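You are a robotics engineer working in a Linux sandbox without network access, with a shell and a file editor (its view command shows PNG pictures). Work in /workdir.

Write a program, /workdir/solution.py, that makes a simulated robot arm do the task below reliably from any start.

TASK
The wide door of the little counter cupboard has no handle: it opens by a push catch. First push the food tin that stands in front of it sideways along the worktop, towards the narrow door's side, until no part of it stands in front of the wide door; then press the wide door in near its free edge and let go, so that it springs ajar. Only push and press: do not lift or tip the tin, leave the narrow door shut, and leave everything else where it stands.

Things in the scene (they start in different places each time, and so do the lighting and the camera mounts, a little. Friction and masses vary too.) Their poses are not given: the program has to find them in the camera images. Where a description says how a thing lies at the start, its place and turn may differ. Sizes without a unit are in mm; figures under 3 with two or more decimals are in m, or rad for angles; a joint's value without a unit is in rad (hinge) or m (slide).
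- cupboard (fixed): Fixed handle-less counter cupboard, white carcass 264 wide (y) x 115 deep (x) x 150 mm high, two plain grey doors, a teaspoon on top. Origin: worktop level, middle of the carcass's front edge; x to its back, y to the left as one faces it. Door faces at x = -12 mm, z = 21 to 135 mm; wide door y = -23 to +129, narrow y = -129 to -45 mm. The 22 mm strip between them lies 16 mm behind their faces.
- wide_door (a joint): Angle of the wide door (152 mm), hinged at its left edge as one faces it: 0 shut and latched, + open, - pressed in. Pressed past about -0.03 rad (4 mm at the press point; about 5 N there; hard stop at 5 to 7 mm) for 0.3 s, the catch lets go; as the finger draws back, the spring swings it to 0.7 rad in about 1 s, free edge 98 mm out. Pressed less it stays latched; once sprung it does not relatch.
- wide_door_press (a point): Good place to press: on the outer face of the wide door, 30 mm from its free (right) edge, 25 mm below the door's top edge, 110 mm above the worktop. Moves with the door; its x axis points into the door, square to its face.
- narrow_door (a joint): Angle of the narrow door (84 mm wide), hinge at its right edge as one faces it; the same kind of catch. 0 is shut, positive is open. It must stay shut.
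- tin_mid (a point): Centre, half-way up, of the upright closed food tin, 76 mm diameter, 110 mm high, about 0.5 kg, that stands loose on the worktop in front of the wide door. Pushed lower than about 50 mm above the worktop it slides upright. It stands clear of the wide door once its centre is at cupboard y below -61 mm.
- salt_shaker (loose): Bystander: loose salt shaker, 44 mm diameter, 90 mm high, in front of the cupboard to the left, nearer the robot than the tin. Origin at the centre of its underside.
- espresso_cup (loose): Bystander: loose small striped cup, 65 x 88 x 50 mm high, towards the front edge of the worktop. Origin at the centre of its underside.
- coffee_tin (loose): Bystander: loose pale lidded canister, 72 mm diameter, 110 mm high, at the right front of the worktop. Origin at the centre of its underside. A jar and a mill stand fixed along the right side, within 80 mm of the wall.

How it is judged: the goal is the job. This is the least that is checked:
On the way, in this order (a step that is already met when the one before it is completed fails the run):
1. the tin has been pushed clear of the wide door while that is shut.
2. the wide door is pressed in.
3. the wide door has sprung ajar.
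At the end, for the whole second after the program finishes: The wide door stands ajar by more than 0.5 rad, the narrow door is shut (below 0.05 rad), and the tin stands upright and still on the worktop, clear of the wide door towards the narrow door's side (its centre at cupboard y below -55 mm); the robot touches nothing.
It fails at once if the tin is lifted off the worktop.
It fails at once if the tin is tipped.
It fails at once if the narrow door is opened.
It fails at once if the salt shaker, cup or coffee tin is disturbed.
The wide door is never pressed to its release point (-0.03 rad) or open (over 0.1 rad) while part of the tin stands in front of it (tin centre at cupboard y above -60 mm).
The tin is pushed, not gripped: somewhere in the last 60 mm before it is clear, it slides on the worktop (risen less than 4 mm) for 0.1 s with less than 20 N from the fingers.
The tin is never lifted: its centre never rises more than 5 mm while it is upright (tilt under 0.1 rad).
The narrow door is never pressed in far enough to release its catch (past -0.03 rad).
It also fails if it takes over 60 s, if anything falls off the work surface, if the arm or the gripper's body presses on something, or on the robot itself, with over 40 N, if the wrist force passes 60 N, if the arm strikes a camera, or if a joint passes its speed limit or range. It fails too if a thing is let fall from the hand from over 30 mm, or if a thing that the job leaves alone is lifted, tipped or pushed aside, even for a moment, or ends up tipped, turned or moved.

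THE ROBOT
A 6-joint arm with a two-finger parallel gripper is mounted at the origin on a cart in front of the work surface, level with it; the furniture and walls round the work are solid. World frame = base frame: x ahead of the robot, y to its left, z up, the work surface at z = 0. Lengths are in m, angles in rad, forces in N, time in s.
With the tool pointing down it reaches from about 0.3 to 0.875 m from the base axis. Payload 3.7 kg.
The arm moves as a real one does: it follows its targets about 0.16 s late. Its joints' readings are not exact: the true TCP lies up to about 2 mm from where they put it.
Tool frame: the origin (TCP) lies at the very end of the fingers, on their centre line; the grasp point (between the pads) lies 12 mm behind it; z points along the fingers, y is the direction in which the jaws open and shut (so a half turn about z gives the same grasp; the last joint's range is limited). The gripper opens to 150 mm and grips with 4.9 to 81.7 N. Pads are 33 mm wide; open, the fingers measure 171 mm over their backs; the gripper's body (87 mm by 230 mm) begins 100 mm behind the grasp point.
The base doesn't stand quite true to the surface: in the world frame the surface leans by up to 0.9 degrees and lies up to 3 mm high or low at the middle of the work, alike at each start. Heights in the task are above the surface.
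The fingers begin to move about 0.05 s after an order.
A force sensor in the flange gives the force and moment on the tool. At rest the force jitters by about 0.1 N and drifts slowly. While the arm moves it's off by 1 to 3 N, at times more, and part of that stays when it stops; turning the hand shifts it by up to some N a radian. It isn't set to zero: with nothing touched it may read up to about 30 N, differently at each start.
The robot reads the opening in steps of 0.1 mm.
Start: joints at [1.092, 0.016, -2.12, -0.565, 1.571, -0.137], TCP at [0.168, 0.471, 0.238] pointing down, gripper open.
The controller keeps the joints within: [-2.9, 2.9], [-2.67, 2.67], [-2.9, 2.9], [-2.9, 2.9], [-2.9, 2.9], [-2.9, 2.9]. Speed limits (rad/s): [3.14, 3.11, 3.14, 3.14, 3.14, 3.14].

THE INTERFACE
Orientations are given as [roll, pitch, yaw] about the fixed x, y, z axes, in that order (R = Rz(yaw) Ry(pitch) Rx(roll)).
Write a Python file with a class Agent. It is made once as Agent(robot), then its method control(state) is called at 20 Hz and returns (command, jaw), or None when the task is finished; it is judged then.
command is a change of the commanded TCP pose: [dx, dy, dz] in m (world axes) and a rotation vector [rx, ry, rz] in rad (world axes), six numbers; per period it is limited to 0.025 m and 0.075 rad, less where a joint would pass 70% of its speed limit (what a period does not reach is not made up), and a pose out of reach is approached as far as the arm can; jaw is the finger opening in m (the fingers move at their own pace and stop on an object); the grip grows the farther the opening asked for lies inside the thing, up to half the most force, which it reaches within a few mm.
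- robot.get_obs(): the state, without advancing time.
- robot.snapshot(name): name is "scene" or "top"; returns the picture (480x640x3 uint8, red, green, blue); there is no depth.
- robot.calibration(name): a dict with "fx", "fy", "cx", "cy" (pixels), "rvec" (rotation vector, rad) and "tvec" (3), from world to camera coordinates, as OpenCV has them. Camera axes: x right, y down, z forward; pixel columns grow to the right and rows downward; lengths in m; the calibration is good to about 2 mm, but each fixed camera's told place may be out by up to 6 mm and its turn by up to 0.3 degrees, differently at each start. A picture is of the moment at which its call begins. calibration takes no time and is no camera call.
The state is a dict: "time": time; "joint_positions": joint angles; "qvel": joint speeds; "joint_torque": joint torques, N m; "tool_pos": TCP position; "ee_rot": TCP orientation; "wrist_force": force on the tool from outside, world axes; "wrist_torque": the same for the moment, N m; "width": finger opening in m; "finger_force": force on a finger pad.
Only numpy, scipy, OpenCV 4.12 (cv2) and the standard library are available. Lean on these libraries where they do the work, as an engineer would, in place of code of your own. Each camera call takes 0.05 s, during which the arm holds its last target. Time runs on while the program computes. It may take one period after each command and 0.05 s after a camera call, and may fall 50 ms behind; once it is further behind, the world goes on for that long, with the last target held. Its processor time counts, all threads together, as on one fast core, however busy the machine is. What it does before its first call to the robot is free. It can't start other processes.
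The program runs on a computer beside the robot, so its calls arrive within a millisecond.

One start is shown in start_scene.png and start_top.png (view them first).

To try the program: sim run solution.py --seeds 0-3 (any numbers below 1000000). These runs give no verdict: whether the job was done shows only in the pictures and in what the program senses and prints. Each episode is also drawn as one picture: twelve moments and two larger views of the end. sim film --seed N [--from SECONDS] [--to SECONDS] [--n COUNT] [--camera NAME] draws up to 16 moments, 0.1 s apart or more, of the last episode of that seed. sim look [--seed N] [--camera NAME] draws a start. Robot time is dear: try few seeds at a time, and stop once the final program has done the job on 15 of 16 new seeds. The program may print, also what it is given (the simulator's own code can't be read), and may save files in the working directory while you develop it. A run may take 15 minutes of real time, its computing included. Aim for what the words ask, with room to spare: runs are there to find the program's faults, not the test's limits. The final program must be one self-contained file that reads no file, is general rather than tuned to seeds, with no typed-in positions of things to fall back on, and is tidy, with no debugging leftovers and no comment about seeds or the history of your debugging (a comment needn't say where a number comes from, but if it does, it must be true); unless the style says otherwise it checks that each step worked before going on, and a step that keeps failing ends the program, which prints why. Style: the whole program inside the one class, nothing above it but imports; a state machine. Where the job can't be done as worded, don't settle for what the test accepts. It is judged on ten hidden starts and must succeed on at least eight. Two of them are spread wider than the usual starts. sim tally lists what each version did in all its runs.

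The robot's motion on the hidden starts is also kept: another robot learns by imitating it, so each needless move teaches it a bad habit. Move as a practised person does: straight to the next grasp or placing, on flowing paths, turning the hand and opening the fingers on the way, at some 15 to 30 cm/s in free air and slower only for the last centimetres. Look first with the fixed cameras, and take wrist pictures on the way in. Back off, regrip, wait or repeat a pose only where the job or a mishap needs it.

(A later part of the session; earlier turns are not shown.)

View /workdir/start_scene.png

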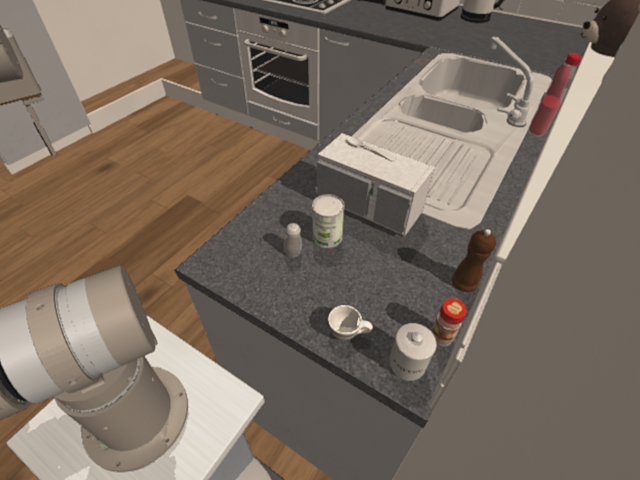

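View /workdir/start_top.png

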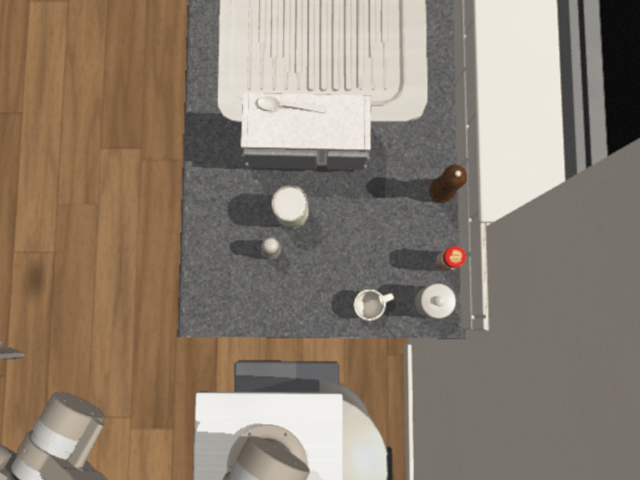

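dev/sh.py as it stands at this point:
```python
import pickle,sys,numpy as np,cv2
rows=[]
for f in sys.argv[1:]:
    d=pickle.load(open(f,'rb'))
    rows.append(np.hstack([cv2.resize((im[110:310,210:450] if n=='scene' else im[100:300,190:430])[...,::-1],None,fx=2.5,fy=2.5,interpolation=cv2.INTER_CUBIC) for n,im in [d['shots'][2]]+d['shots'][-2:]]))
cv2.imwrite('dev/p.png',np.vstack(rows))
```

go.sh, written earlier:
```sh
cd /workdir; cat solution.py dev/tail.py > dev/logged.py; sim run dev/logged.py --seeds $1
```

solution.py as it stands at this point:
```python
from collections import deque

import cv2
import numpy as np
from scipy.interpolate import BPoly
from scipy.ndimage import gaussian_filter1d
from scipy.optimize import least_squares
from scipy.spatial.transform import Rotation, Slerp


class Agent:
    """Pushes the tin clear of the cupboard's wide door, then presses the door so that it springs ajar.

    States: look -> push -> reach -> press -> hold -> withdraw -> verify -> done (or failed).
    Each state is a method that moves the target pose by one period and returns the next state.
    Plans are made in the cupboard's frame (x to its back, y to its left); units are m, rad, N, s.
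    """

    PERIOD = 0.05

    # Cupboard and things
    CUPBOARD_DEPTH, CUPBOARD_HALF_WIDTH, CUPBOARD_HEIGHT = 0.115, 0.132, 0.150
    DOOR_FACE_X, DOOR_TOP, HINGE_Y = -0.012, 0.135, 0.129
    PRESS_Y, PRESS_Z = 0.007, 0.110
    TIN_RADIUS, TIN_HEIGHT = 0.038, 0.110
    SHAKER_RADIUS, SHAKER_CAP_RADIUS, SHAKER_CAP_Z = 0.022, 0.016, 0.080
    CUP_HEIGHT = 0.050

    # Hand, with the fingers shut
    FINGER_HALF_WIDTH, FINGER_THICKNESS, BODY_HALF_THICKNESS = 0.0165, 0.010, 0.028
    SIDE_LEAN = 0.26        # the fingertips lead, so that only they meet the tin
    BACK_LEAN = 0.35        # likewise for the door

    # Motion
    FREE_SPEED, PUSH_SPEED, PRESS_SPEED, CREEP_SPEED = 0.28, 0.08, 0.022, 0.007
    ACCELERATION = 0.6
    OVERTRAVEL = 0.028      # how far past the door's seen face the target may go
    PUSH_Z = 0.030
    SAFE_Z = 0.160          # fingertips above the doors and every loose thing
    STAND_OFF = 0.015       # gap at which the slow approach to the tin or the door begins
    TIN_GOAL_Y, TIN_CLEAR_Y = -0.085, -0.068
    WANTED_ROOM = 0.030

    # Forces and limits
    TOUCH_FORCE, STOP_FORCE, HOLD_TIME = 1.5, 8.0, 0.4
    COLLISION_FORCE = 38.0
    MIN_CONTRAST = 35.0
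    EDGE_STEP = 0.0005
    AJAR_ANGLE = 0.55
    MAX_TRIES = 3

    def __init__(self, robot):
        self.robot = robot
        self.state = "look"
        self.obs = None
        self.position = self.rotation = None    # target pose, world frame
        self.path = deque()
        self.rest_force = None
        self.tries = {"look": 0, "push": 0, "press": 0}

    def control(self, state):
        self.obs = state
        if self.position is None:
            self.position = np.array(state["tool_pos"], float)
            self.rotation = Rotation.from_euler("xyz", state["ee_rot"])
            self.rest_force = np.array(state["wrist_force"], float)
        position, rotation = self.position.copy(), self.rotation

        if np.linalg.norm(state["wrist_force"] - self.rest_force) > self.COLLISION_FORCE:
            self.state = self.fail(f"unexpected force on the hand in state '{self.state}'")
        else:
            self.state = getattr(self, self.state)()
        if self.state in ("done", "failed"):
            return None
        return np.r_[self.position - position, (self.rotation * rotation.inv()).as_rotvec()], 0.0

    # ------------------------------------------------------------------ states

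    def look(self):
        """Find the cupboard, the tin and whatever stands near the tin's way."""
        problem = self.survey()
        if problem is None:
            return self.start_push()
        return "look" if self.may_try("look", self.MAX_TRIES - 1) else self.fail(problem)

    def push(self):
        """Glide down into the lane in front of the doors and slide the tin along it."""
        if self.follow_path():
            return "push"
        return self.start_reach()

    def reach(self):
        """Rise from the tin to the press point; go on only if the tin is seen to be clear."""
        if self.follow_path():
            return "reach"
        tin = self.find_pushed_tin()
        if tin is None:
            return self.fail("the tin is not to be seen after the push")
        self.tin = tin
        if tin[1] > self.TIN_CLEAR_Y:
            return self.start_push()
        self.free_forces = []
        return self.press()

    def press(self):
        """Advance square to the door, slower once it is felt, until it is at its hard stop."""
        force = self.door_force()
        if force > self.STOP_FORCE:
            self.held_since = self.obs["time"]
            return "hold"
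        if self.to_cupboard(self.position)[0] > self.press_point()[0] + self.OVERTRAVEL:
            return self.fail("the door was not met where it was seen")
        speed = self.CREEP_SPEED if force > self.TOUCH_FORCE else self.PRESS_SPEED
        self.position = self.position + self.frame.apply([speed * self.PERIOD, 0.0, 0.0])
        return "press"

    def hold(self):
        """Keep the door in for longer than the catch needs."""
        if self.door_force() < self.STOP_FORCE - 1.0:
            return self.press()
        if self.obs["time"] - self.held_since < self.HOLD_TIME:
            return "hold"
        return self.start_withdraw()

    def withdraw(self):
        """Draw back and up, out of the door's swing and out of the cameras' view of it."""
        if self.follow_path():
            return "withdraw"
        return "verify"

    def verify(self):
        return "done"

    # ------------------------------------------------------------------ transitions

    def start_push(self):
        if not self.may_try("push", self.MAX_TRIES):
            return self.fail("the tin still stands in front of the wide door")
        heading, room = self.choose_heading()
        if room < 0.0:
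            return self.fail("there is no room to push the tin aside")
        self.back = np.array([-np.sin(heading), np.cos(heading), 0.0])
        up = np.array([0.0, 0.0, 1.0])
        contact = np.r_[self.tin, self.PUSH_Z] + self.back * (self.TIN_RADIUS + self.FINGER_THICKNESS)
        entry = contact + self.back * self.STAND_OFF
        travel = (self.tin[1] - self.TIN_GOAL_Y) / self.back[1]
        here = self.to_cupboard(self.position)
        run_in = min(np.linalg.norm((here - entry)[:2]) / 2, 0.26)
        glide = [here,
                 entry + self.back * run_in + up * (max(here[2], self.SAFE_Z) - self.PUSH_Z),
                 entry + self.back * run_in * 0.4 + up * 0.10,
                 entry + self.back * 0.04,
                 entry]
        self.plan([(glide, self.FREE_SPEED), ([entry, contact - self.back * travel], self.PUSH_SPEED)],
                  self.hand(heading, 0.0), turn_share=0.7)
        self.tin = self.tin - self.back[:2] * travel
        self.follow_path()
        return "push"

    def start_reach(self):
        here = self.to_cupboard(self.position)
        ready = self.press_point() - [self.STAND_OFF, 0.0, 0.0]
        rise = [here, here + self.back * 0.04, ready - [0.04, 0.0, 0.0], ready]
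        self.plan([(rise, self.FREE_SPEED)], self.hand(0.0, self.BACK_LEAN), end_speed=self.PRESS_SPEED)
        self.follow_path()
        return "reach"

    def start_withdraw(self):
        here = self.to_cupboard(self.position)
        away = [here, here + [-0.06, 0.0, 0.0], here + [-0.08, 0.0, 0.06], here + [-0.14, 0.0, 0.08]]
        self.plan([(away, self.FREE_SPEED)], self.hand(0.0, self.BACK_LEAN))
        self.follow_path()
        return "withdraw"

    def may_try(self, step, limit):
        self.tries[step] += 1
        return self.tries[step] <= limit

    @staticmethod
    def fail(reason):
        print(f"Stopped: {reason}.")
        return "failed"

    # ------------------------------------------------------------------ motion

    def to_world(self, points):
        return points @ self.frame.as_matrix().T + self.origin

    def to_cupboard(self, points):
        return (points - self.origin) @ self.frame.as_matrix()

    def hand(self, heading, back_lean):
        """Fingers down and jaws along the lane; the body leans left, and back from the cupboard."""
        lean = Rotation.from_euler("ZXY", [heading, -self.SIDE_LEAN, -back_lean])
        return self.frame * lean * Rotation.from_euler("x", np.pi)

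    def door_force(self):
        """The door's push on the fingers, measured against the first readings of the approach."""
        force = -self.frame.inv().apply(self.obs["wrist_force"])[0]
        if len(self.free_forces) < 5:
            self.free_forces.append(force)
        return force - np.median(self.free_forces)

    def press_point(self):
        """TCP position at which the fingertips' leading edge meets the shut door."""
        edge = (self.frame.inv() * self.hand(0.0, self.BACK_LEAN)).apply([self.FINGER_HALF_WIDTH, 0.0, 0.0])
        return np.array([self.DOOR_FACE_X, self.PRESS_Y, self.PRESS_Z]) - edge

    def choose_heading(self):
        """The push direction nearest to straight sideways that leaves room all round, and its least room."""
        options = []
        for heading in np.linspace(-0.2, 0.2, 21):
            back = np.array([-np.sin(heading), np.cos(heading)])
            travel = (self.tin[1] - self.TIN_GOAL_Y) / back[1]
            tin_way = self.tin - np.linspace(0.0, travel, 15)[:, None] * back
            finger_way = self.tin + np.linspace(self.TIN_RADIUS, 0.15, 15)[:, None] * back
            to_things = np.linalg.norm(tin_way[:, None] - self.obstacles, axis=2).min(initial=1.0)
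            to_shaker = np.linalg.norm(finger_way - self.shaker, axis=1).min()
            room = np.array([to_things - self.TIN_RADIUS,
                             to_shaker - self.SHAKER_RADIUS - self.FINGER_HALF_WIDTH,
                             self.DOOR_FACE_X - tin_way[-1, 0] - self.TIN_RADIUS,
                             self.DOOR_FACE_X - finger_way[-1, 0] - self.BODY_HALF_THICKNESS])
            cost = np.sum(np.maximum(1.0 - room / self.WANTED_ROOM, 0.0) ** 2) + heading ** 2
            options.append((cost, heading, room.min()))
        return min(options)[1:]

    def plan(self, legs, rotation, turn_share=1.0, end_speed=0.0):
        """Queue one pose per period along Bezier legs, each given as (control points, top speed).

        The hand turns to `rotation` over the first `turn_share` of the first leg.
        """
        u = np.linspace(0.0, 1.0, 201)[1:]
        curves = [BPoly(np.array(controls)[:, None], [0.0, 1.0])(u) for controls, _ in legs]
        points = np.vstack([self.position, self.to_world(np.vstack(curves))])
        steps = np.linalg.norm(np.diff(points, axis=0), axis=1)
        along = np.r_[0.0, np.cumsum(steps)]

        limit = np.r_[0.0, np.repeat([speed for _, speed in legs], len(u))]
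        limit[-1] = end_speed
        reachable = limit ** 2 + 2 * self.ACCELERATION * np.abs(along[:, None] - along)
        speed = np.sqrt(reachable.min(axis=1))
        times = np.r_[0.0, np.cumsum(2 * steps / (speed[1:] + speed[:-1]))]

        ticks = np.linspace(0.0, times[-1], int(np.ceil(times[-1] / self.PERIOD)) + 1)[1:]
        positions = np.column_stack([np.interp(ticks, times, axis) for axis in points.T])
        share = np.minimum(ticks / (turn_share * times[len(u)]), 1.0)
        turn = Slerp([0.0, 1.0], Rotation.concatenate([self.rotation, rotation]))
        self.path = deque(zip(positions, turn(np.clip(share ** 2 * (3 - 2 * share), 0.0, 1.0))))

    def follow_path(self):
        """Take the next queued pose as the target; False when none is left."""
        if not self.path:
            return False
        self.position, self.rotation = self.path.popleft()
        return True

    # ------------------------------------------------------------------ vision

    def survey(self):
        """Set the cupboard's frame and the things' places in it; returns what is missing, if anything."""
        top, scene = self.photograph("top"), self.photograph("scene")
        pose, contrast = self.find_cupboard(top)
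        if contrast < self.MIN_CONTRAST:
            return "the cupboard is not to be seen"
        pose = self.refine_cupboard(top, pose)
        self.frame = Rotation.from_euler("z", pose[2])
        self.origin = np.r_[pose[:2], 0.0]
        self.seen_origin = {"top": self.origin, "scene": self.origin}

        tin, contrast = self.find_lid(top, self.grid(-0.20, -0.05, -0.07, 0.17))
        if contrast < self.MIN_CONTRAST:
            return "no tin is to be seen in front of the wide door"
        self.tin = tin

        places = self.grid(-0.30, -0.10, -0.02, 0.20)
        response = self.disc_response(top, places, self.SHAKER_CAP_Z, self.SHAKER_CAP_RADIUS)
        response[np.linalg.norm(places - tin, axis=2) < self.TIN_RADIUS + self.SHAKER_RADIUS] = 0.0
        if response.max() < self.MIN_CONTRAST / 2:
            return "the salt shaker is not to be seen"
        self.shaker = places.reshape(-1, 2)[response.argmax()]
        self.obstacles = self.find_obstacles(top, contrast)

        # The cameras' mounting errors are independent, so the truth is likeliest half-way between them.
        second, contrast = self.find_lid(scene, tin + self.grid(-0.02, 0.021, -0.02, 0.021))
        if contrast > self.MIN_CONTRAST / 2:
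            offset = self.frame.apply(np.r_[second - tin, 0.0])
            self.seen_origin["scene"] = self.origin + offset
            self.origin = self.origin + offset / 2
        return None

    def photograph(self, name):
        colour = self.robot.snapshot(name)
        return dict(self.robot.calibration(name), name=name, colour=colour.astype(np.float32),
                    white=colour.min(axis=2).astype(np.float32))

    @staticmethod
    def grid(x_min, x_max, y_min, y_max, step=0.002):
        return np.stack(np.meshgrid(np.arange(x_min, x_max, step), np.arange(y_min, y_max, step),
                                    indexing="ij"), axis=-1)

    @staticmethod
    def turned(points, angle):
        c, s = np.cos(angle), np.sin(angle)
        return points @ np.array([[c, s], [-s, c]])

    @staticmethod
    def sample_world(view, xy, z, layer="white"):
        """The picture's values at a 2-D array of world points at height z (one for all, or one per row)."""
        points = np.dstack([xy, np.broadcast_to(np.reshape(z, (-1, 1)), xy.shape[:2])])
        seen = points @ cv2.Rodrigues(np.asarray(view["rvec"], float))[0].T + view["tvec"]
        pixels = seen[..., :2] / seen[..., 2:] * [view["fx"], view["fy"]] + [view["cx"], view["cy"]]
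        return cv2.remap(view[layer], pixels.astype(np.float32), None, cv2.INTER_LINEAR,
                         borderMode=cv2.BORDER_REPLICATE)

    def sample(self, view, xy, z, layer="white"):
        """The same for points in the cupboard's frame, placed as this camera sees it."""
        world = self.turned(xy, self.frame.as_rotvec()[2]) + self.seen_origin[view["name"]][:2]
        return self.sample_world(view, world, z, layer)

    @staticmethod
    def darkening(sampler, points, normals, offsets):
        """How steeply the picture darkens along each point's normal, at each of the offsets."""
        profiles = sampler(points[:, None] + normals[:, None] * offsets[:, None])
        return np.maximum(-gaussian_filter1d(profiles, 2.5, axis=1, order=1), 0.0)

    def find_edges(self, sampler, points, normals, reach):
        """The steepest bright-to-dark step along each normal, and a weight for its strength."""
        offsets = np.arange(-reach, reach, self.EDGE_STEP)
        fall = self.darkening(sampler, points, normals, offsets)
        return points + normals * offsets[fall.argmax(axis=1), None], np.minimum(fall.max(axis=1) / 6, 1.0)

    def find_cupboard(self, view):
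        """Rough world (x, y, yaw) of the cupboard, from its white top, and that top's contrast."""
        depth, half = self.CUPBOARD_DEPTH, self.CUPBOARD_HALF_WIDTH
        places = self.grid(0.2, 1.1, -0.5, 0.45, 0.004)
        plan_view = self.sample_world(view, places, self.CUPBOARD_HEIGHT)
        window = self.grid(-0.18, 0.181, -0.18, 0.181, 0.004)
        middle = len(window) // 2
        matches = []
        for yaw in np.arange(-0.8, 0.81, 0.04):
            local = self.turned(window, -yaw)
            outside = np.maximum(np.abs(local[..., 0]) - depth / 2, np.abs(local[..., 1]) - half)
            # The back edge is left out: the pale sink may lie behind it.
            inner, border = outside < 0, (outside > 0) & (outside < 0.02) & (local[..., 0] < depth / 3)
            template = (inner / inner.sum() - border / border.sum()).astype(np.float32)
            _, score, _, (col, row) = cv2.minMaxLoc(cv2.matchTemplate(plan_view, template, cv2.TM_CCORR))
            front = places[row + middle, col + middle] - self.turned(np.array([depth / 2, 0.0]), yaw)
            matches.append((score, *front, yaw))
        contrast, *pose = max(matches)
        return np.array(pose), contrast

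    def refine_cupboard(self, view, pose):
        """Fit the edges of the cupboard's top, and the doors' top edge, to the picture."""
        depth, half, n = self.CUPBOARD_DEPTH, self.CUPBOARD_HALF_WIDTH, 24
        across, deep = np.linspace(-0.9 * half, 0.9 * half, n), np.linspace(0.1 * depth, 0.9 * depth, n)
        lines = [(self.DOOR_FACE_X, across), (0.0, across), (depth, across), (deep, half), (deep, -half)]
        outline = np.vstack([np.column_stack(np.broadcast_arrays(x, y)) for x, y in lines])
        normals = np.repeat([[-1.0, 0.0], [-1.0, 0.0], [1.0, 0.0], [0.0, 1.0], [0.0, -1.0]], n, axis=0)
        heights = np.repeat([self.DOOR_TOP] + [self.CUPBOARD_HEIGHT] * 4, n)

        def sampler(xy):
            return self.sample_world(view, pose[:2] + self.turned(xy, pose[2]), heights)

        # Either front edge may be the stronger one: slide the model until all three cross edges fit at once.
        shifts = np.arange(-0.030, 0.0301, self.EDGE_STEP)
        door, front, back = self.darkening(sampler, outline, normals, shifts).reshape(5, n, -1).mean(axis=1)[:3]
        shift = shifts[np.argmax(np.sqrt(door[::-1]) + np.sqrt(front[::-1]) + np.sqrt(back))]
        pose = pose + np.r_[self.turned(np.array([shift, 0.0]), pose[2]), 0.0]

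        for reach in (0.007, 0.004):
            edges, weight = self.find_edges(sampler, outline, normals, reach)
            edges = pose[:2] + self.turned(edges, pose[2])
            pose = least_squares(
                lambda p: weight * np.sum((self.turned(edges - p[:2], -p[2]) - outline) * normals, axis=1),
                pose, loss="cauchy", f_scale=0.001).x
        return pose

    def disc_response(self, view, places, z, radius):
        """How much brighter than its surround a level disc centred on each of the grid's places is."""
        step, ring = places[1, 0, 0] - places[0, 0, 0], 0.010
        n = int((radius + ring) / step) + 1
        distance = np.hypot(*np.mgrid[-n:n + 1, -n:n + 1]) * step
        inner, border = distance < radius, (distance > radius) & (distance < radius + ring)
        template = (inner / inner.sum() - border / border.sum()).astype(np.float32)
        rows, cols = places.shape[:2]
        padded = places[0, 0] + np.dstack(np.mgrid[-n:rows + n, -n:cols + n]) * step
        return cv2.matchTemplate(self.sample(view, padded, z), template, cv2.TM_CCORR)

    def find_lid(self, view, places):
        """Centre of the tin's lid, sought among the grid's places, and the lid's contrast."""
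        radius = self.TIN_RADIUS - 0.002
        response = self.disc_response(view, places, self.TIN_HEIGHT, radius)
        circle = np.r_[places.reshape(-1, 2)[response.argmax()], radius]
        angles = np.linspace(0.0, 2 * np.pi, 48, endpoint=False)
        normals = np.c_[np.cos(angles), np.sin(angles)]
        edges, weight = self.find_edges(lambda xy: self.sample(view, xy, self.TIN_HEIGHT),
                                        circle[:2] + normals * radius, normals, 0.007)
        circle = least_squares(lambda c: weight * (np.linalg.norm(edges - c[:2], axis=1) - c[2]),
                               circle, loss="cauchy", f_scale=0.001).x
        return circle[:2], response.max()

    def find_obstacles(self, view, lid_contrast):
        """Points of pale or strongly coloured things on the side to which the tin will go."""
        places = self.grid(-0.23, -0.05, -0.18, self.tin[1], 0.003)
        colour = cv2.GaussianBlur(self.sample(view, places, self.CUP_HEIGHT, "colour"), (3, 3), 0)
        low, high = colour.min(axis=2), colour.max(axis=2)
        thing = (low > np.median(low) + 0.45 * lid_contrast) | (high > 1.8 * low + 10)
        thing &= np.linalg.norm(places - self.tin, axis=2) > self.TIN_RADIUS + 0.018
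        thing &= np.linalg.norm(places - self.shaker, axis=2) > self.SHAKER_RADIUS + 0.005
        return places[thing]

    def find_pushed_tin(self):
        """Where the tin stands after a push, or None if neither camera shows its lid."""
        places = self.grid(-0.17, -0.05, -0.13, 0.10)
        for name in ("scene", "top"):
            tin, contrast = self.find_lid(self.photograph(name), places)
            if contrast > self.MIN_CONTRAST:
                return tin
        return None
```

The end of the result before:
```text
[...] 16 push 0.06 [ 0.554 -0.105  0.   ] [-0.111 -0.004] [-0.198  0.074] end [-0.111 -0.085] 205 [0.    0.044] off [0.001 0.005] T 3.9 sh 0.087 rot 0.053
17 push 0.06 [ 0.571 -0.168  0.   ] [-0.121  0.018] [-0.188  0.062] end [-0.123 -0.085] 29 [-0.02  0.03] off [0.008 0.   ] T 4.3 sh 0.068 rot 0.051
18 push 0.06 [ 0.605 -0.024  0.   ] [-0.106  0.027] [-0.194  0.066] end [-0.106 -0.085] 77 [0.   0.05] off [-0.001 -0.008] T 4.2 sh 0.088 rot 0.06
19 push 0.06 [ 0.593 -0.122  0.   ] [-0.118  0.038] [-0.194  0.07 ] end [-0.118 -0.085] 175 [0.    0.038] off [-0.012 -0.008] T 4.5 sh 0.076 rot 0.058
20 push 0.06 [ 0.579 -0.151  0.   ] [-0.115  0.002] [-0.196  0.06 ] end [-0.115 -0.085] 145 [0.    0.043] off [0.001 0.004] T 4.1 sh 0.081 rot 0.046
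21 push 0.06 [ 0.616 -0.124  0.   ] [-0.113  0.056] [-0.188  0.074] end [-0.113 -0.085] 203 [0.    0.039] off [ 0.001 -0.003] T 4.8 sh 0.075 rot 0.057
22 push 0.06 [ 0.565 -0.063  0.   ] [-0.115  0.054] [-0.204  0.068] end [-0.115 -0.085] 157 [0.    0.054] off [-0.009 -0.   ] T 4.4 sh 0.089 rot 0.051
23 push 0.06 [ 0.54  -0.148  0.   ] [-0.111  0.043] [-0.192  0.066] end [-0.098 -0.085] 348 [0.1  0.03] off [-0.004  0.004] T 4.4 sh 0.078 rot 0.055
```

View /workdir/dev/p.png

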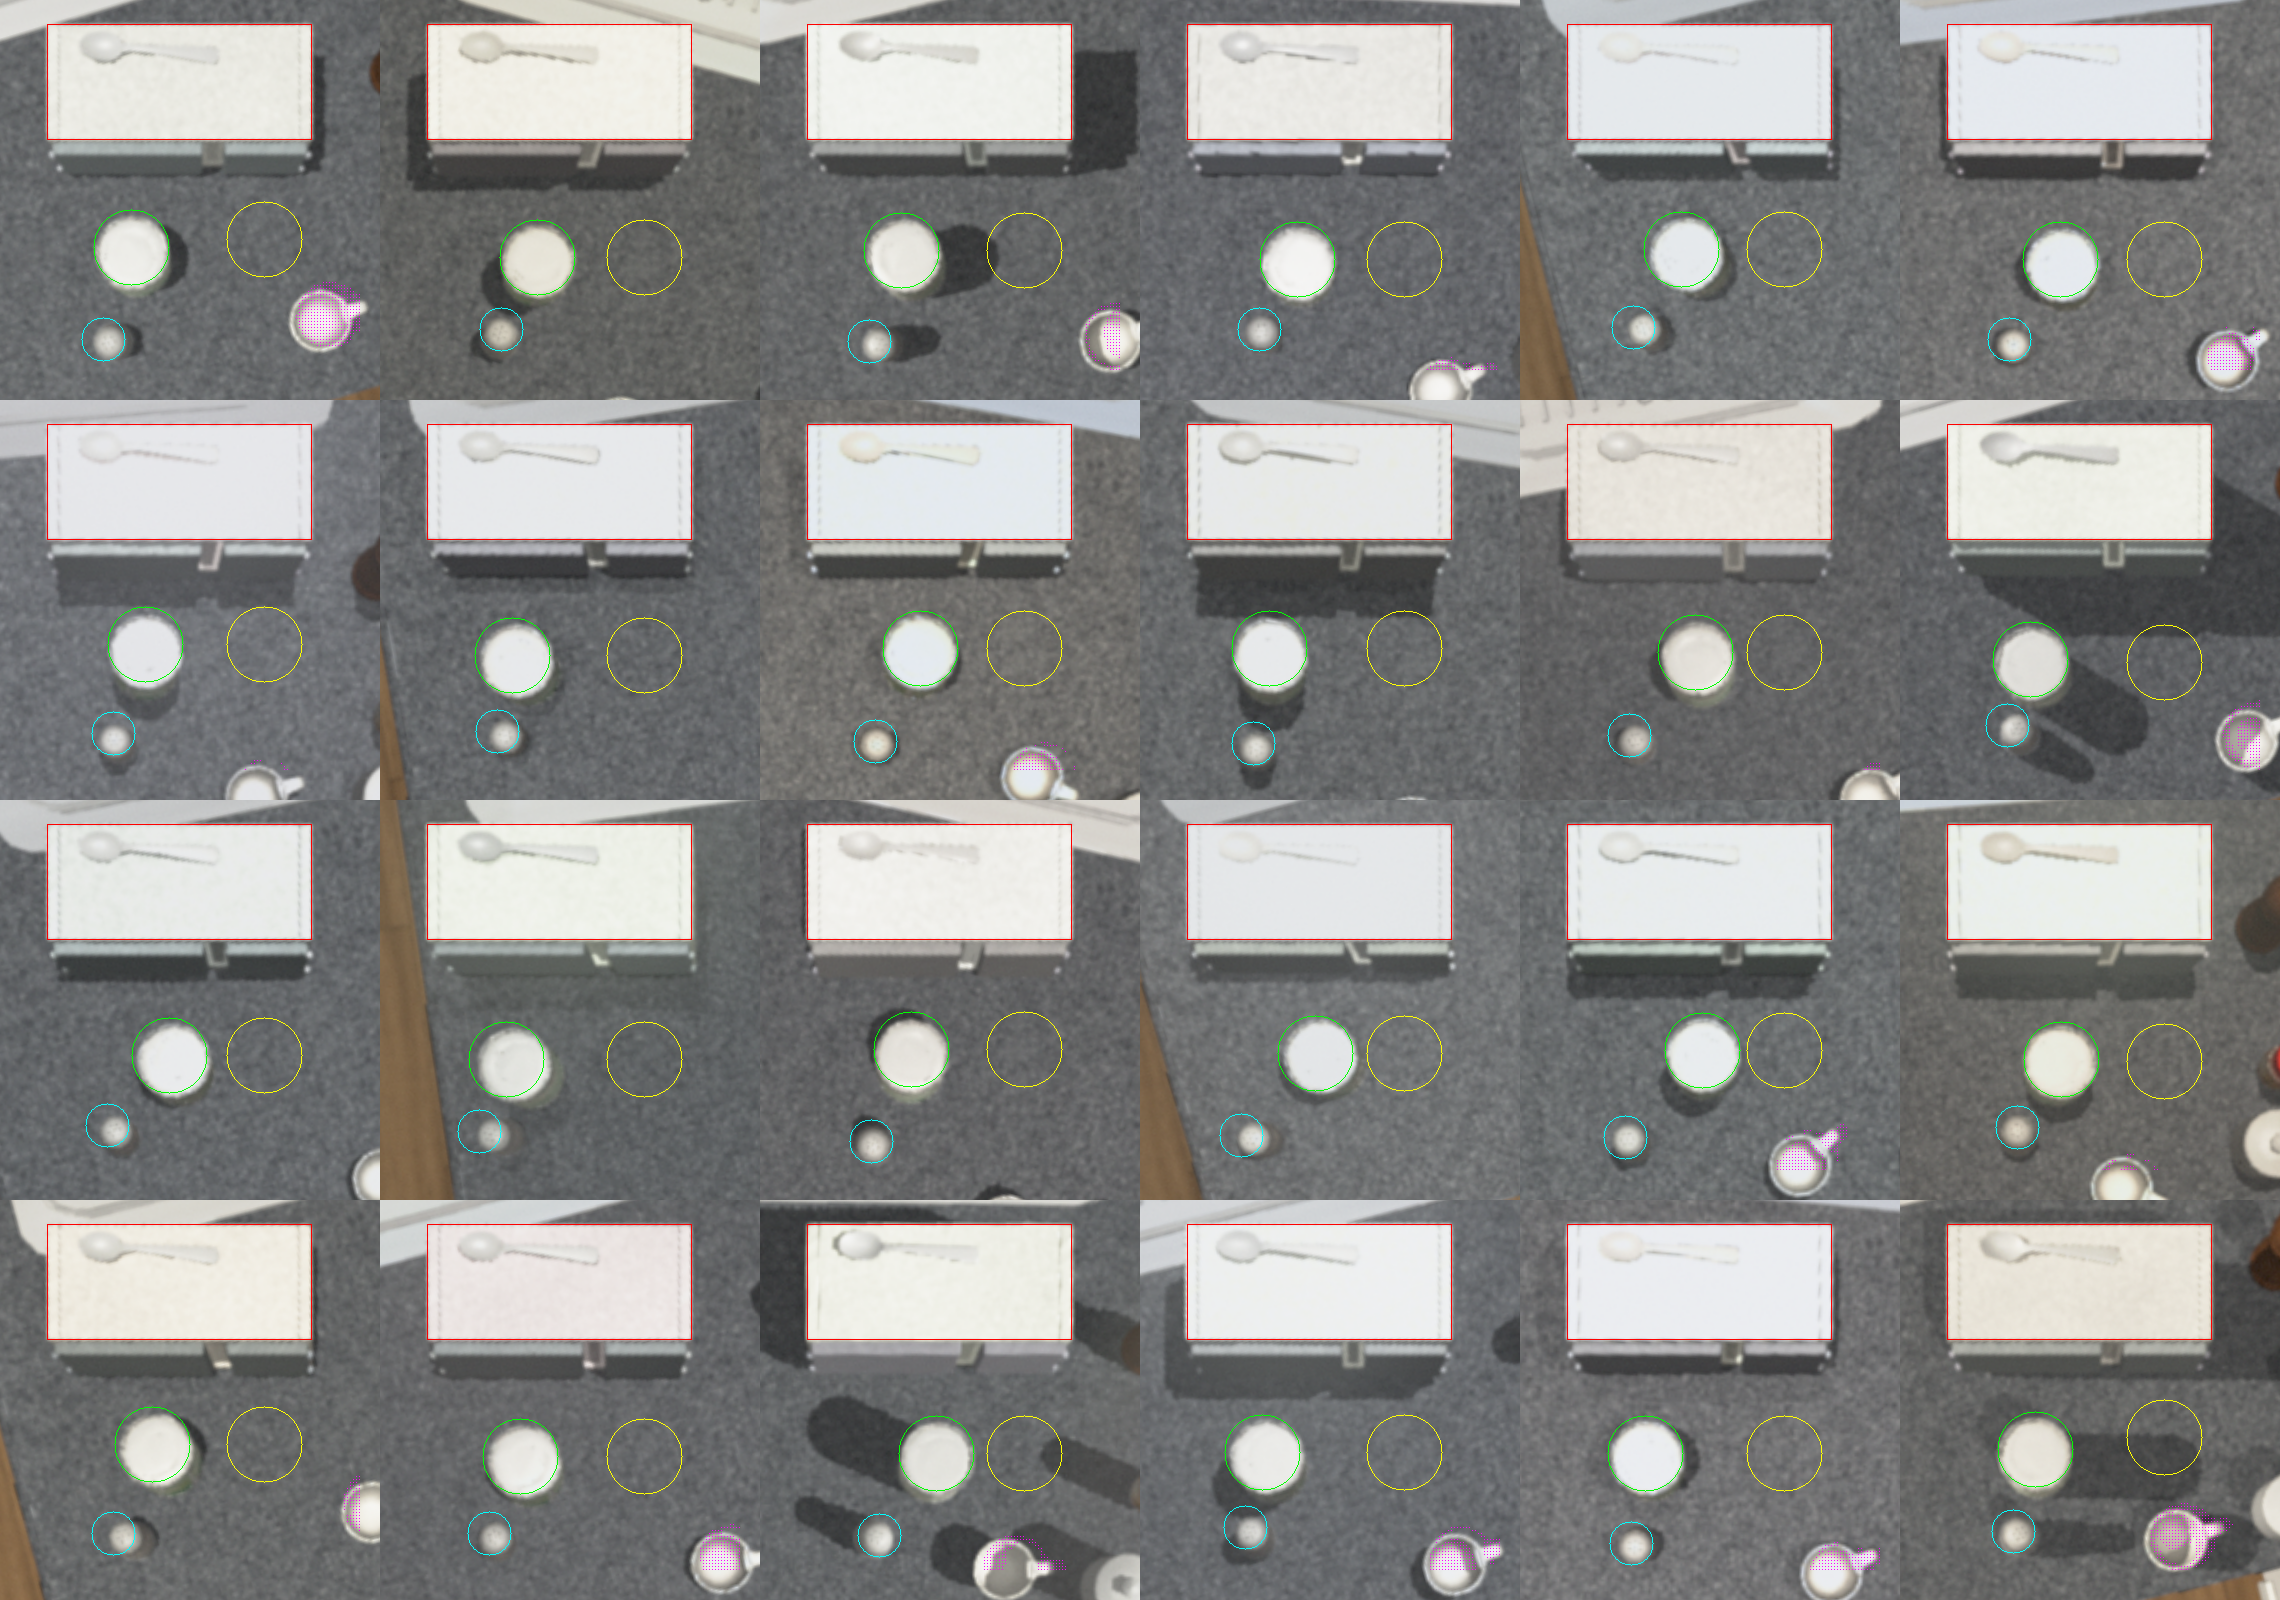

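```bash
cd /workdir; python3 - <<'E'
s=open('solution.py').read()
def rep(a,b,new):
    global s
    i=s.index(a);j=s.index(b,i) if b else len(s);s=s[:i]+new+s[j:]
rep('    def verify','    # ------------------------------------------------------------------ transitions','''    def verify(self):
        """Finish once the door is seen ajar; press again only if it is plainly still shut."""
        top = self.photograph("top")
        self.door_angle = self.find_open_door(top)
        if self.door_angle is not None and self.door_angle > self.AJAR_ANGLE:
            return "done"
        if self.obs["time"] - self.withdrawn_at < self.SWING_TIME:
            return "verify"
        if self.door_angle is None and self.door_looks_shut(top):
            return self.start_reach(np.zeros(3))
        return self.fail("the door is not seen to stand ajar")

''')
s=s.replace('''            return "withdraw"
        return "verify"''','''            return "withdraw"
        self.withdrawn_at = self.obs["time"]
        return "verify"''')
s=s.replace("        return self.start_reach()\n","        return self.start_reach(self.back * 0.04)\n")
s=s.replace('''    def start_reach(self):
''','''    def start_reach(self, back_off):
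''').replace("here + self.back * 0.04, ready","here + back_off, ready")
s=s.replace('''        self.free_forces = []
''','''        if not self.may_try("press", self.MAX_TRIES):
            return self.fail("the door stays shut")
        self.free_forces = []
''')
s=s.replace("    AJAR_ANGLE = 0.55\n","    AJAR_ANGLE, SWING_TIME = 0.55, 1.5\n")
s=s.replace("self.grid(-0.30, -0.10, -0.02, 0.20)","self.grid(-0.30, -0.10, 0.01, 0.20)")
s=s.replace("        self.obstacles = self.find_obstacles(top, contrast)\n","        self.obstacles = self.find_obstacles(top, contrast)\n        self.shut_door = self.door_section(top)\n")
s+='''
    def find_open_door(self, view):
        """Angle of the open wide door, whose top edge is a pale strip from the hinge; None if there is none."""
        angles, radii = np.arange(0.25, 0.95, 0.01), np.linspace(0.07, 0.14, 24)
        along = -np.c_[np.sin(angles), np.cos(angles)][:, None]
        across = np.c_[np.cos(angles), -np.sin(angles)][:, None]
        middle = [self.DOOR_FACE_X / 2, self.HINGE_Y] + along * radii[:, None]
        front, strip, behind = (
            np.mean([np.log1p(self.sample(view, middle + across * (side + spread), self.DOOR_TOP))
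                     for spread in (-0.003, 0.0, 0.003)], axis=0) for side in (-0.012, 0.0, 0.012))
        ridge = np.median(strip - np.maximum(front, behind), axis=1)
        return angles[ridge.argmax()] if ridge.max() > self.MIN_RIDGE else None

    def door_section(self, view):
        """Brightness across the place of the shut wide door, averaged along it."""
        return self.sample(view, self.grid(-0.030, 0.0, 0.0, 0.07), self.DOOR_TOP).mean(axis=1)

    def door_looks_shut(self, view):
        return np.corrcoef(self.door_section(view), self.shut_door)[0, 1] > 0.8
'''
s=s.replace("    MIN_CONTRAST = 35.0\n","    MIN_CONTRAST, MIN_RIDGE = 35.0, 0.12\n")
open('solution.py','w').write(s)
E
sh dev/go.sh 11; sh dev/go.sh 13; sh dev/go.sh 20; sh dev/go.sh 23; python3 dev/sh.py dev/log/0.50170.pkl dev/log/0.47889.pkl dev/log/0.48855.pkl dev/log/0.48091.pkl
```

View /workdir/dev/p.png

```text
seed 11: ran (10.36 s, 0.06 s of it while the program computed)
  peaks (forces smoothed over 0.04 s; joint_speed as a share of its limit): {'wrist_N': 13.75, 'joint_speed': 0.29}
  printed:
    0.00 push tcp [-552.2  462.2  237.9] tin [-123.4  -85. ] 
    4.86 reach tcp [-122.3  -29.2   30.5] tin [-123.4  -85. ] 
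    5.76 press tcp [-54.9   5.2 101.8] tin [-121.   -85.3] 
    7.36 hold tcp [-15.7   6.1 104.9] tin [-121.   -85.3] 
    7.76 withdraw tcp [-15.1   6.2 104.9] tin [-121.   -85.3] 
    8.86 verify tcp [-145.6    5.7  183. ] tin [-121.   -85.3] 
    8.91 done tcp [-149.     5.7  184.3] tin [-121.   -85.3] 0.7000000000000004
    /workdir/dev/log/0.50170.pkl
seed 11 drawn, picture: /workdir/pics/film_29_11.png
1 run
seed 13: ran (9.7 s)
  peaks (forces smoothed over 0.04 s; joint_speed as a share of its limit): {'wrist_N': 22.59, 'joint_speed': 0.28}
  printed:
    0.00 push tcp [-495.5  372.3  237.9] tin [-120.3  -85. ] 
    4.50 reach tcp [-119.8  -29.1   31.2] tin [-120.3  -85. ] 
    5.40 press tcp [-54.5   5.6 102. ] tin [-122.2  -81.5] 
    6.65 hold tcp [-23.4   6.1 105.1] tin [-122.2  -81.5] 
    7.10 withdraw tcp [-22.4   6.1 105. ] tin [-122.2  -81.5] 
    8.20 verify tcp [-152.4    6.   182.9] tin [-122.2  -81.5] 
    8.25 done tcp [-155.8    6.   184.2] tin [-122.2  -81.5] 0.6900000000000004
    /workdir/dev/log/0.47889.pkl
seed 13 drawn, picture: /workdir/pics/film_30_13.png
1 run
seed 20: ran (9.61 s, 0.06 s of it while the program computed)
  peaks (forces smoothed over 0.04 s; joint_speed as a share of its limit): {'wrist_N': 26.4, 'joint_speed': 0.33}
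  printed:
    0.00 push tcp [-402.1  627.5  237.9] tin [-114.6  -85. ] 
    4.36 reach tcp [-114.3  -29.2   30.6] tin [-114.6  -85. ] 
    5.26 press tcp [-54.1   4.5 102.1] tin [-115.5  -85.8] 
    6.61 hold tcp [-21.4   6.  104.8] tin [-115.5  -85.8] 
    7.01 withdraw tcp [-20.    6.  104.8] tin [-115.5  -85.8] 
    8.11 verify tcp [-149.1    5.8  183.8] tin [-115.5  -85.8] 
    8.16 done tcp [-152.5    5.9  185. ] tin [-115.5  -85.8] 0.7000000000000004
    /workdir/dev/log/0.48855.pkl
seed 20 drawn, picture: /workdir/pics/film_31_20.png
1 run
seed 23: ran (12.81 s, 0.06 s of it while the program computed)
  peaks (forces smoothed over 0.04 s; joint_speed as a share of its limit): {'wrist_N': 2.58, 'joint_speed': 0.66}
  printed:
    0.00 push tcp [-508.5  513.3  237.9] tin [-98.2 -85. ] 
    4.71 reach tcp [-104.3  -29.3   30.4] tin [-98.2 -85. ] 
    5.61 push tcp [-53.   5. 103.] tin [-93.6 -85. ] 
    7.61 reach tcp [-91.6 -30.8  29.2] tin [-93.6 -85. ] 
    8.46 push tcp [-52.4   3.6 100. ] tin [-95.5 -85. ] 
    10.46 reach tcp [-91.8 -32.2  28. ] tin [-95.5 -85. ] 
    Stopped: the tin still stands in front of the wide door.
    11.31 failed tcp [-50.8   2.3  98.8] tin [-94.9 -34.9] 
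    /workdir/dev/log/0.48091.pkl
seed 23 drawn, picture: /workdir/pics/film_32_23.png
1 run
```

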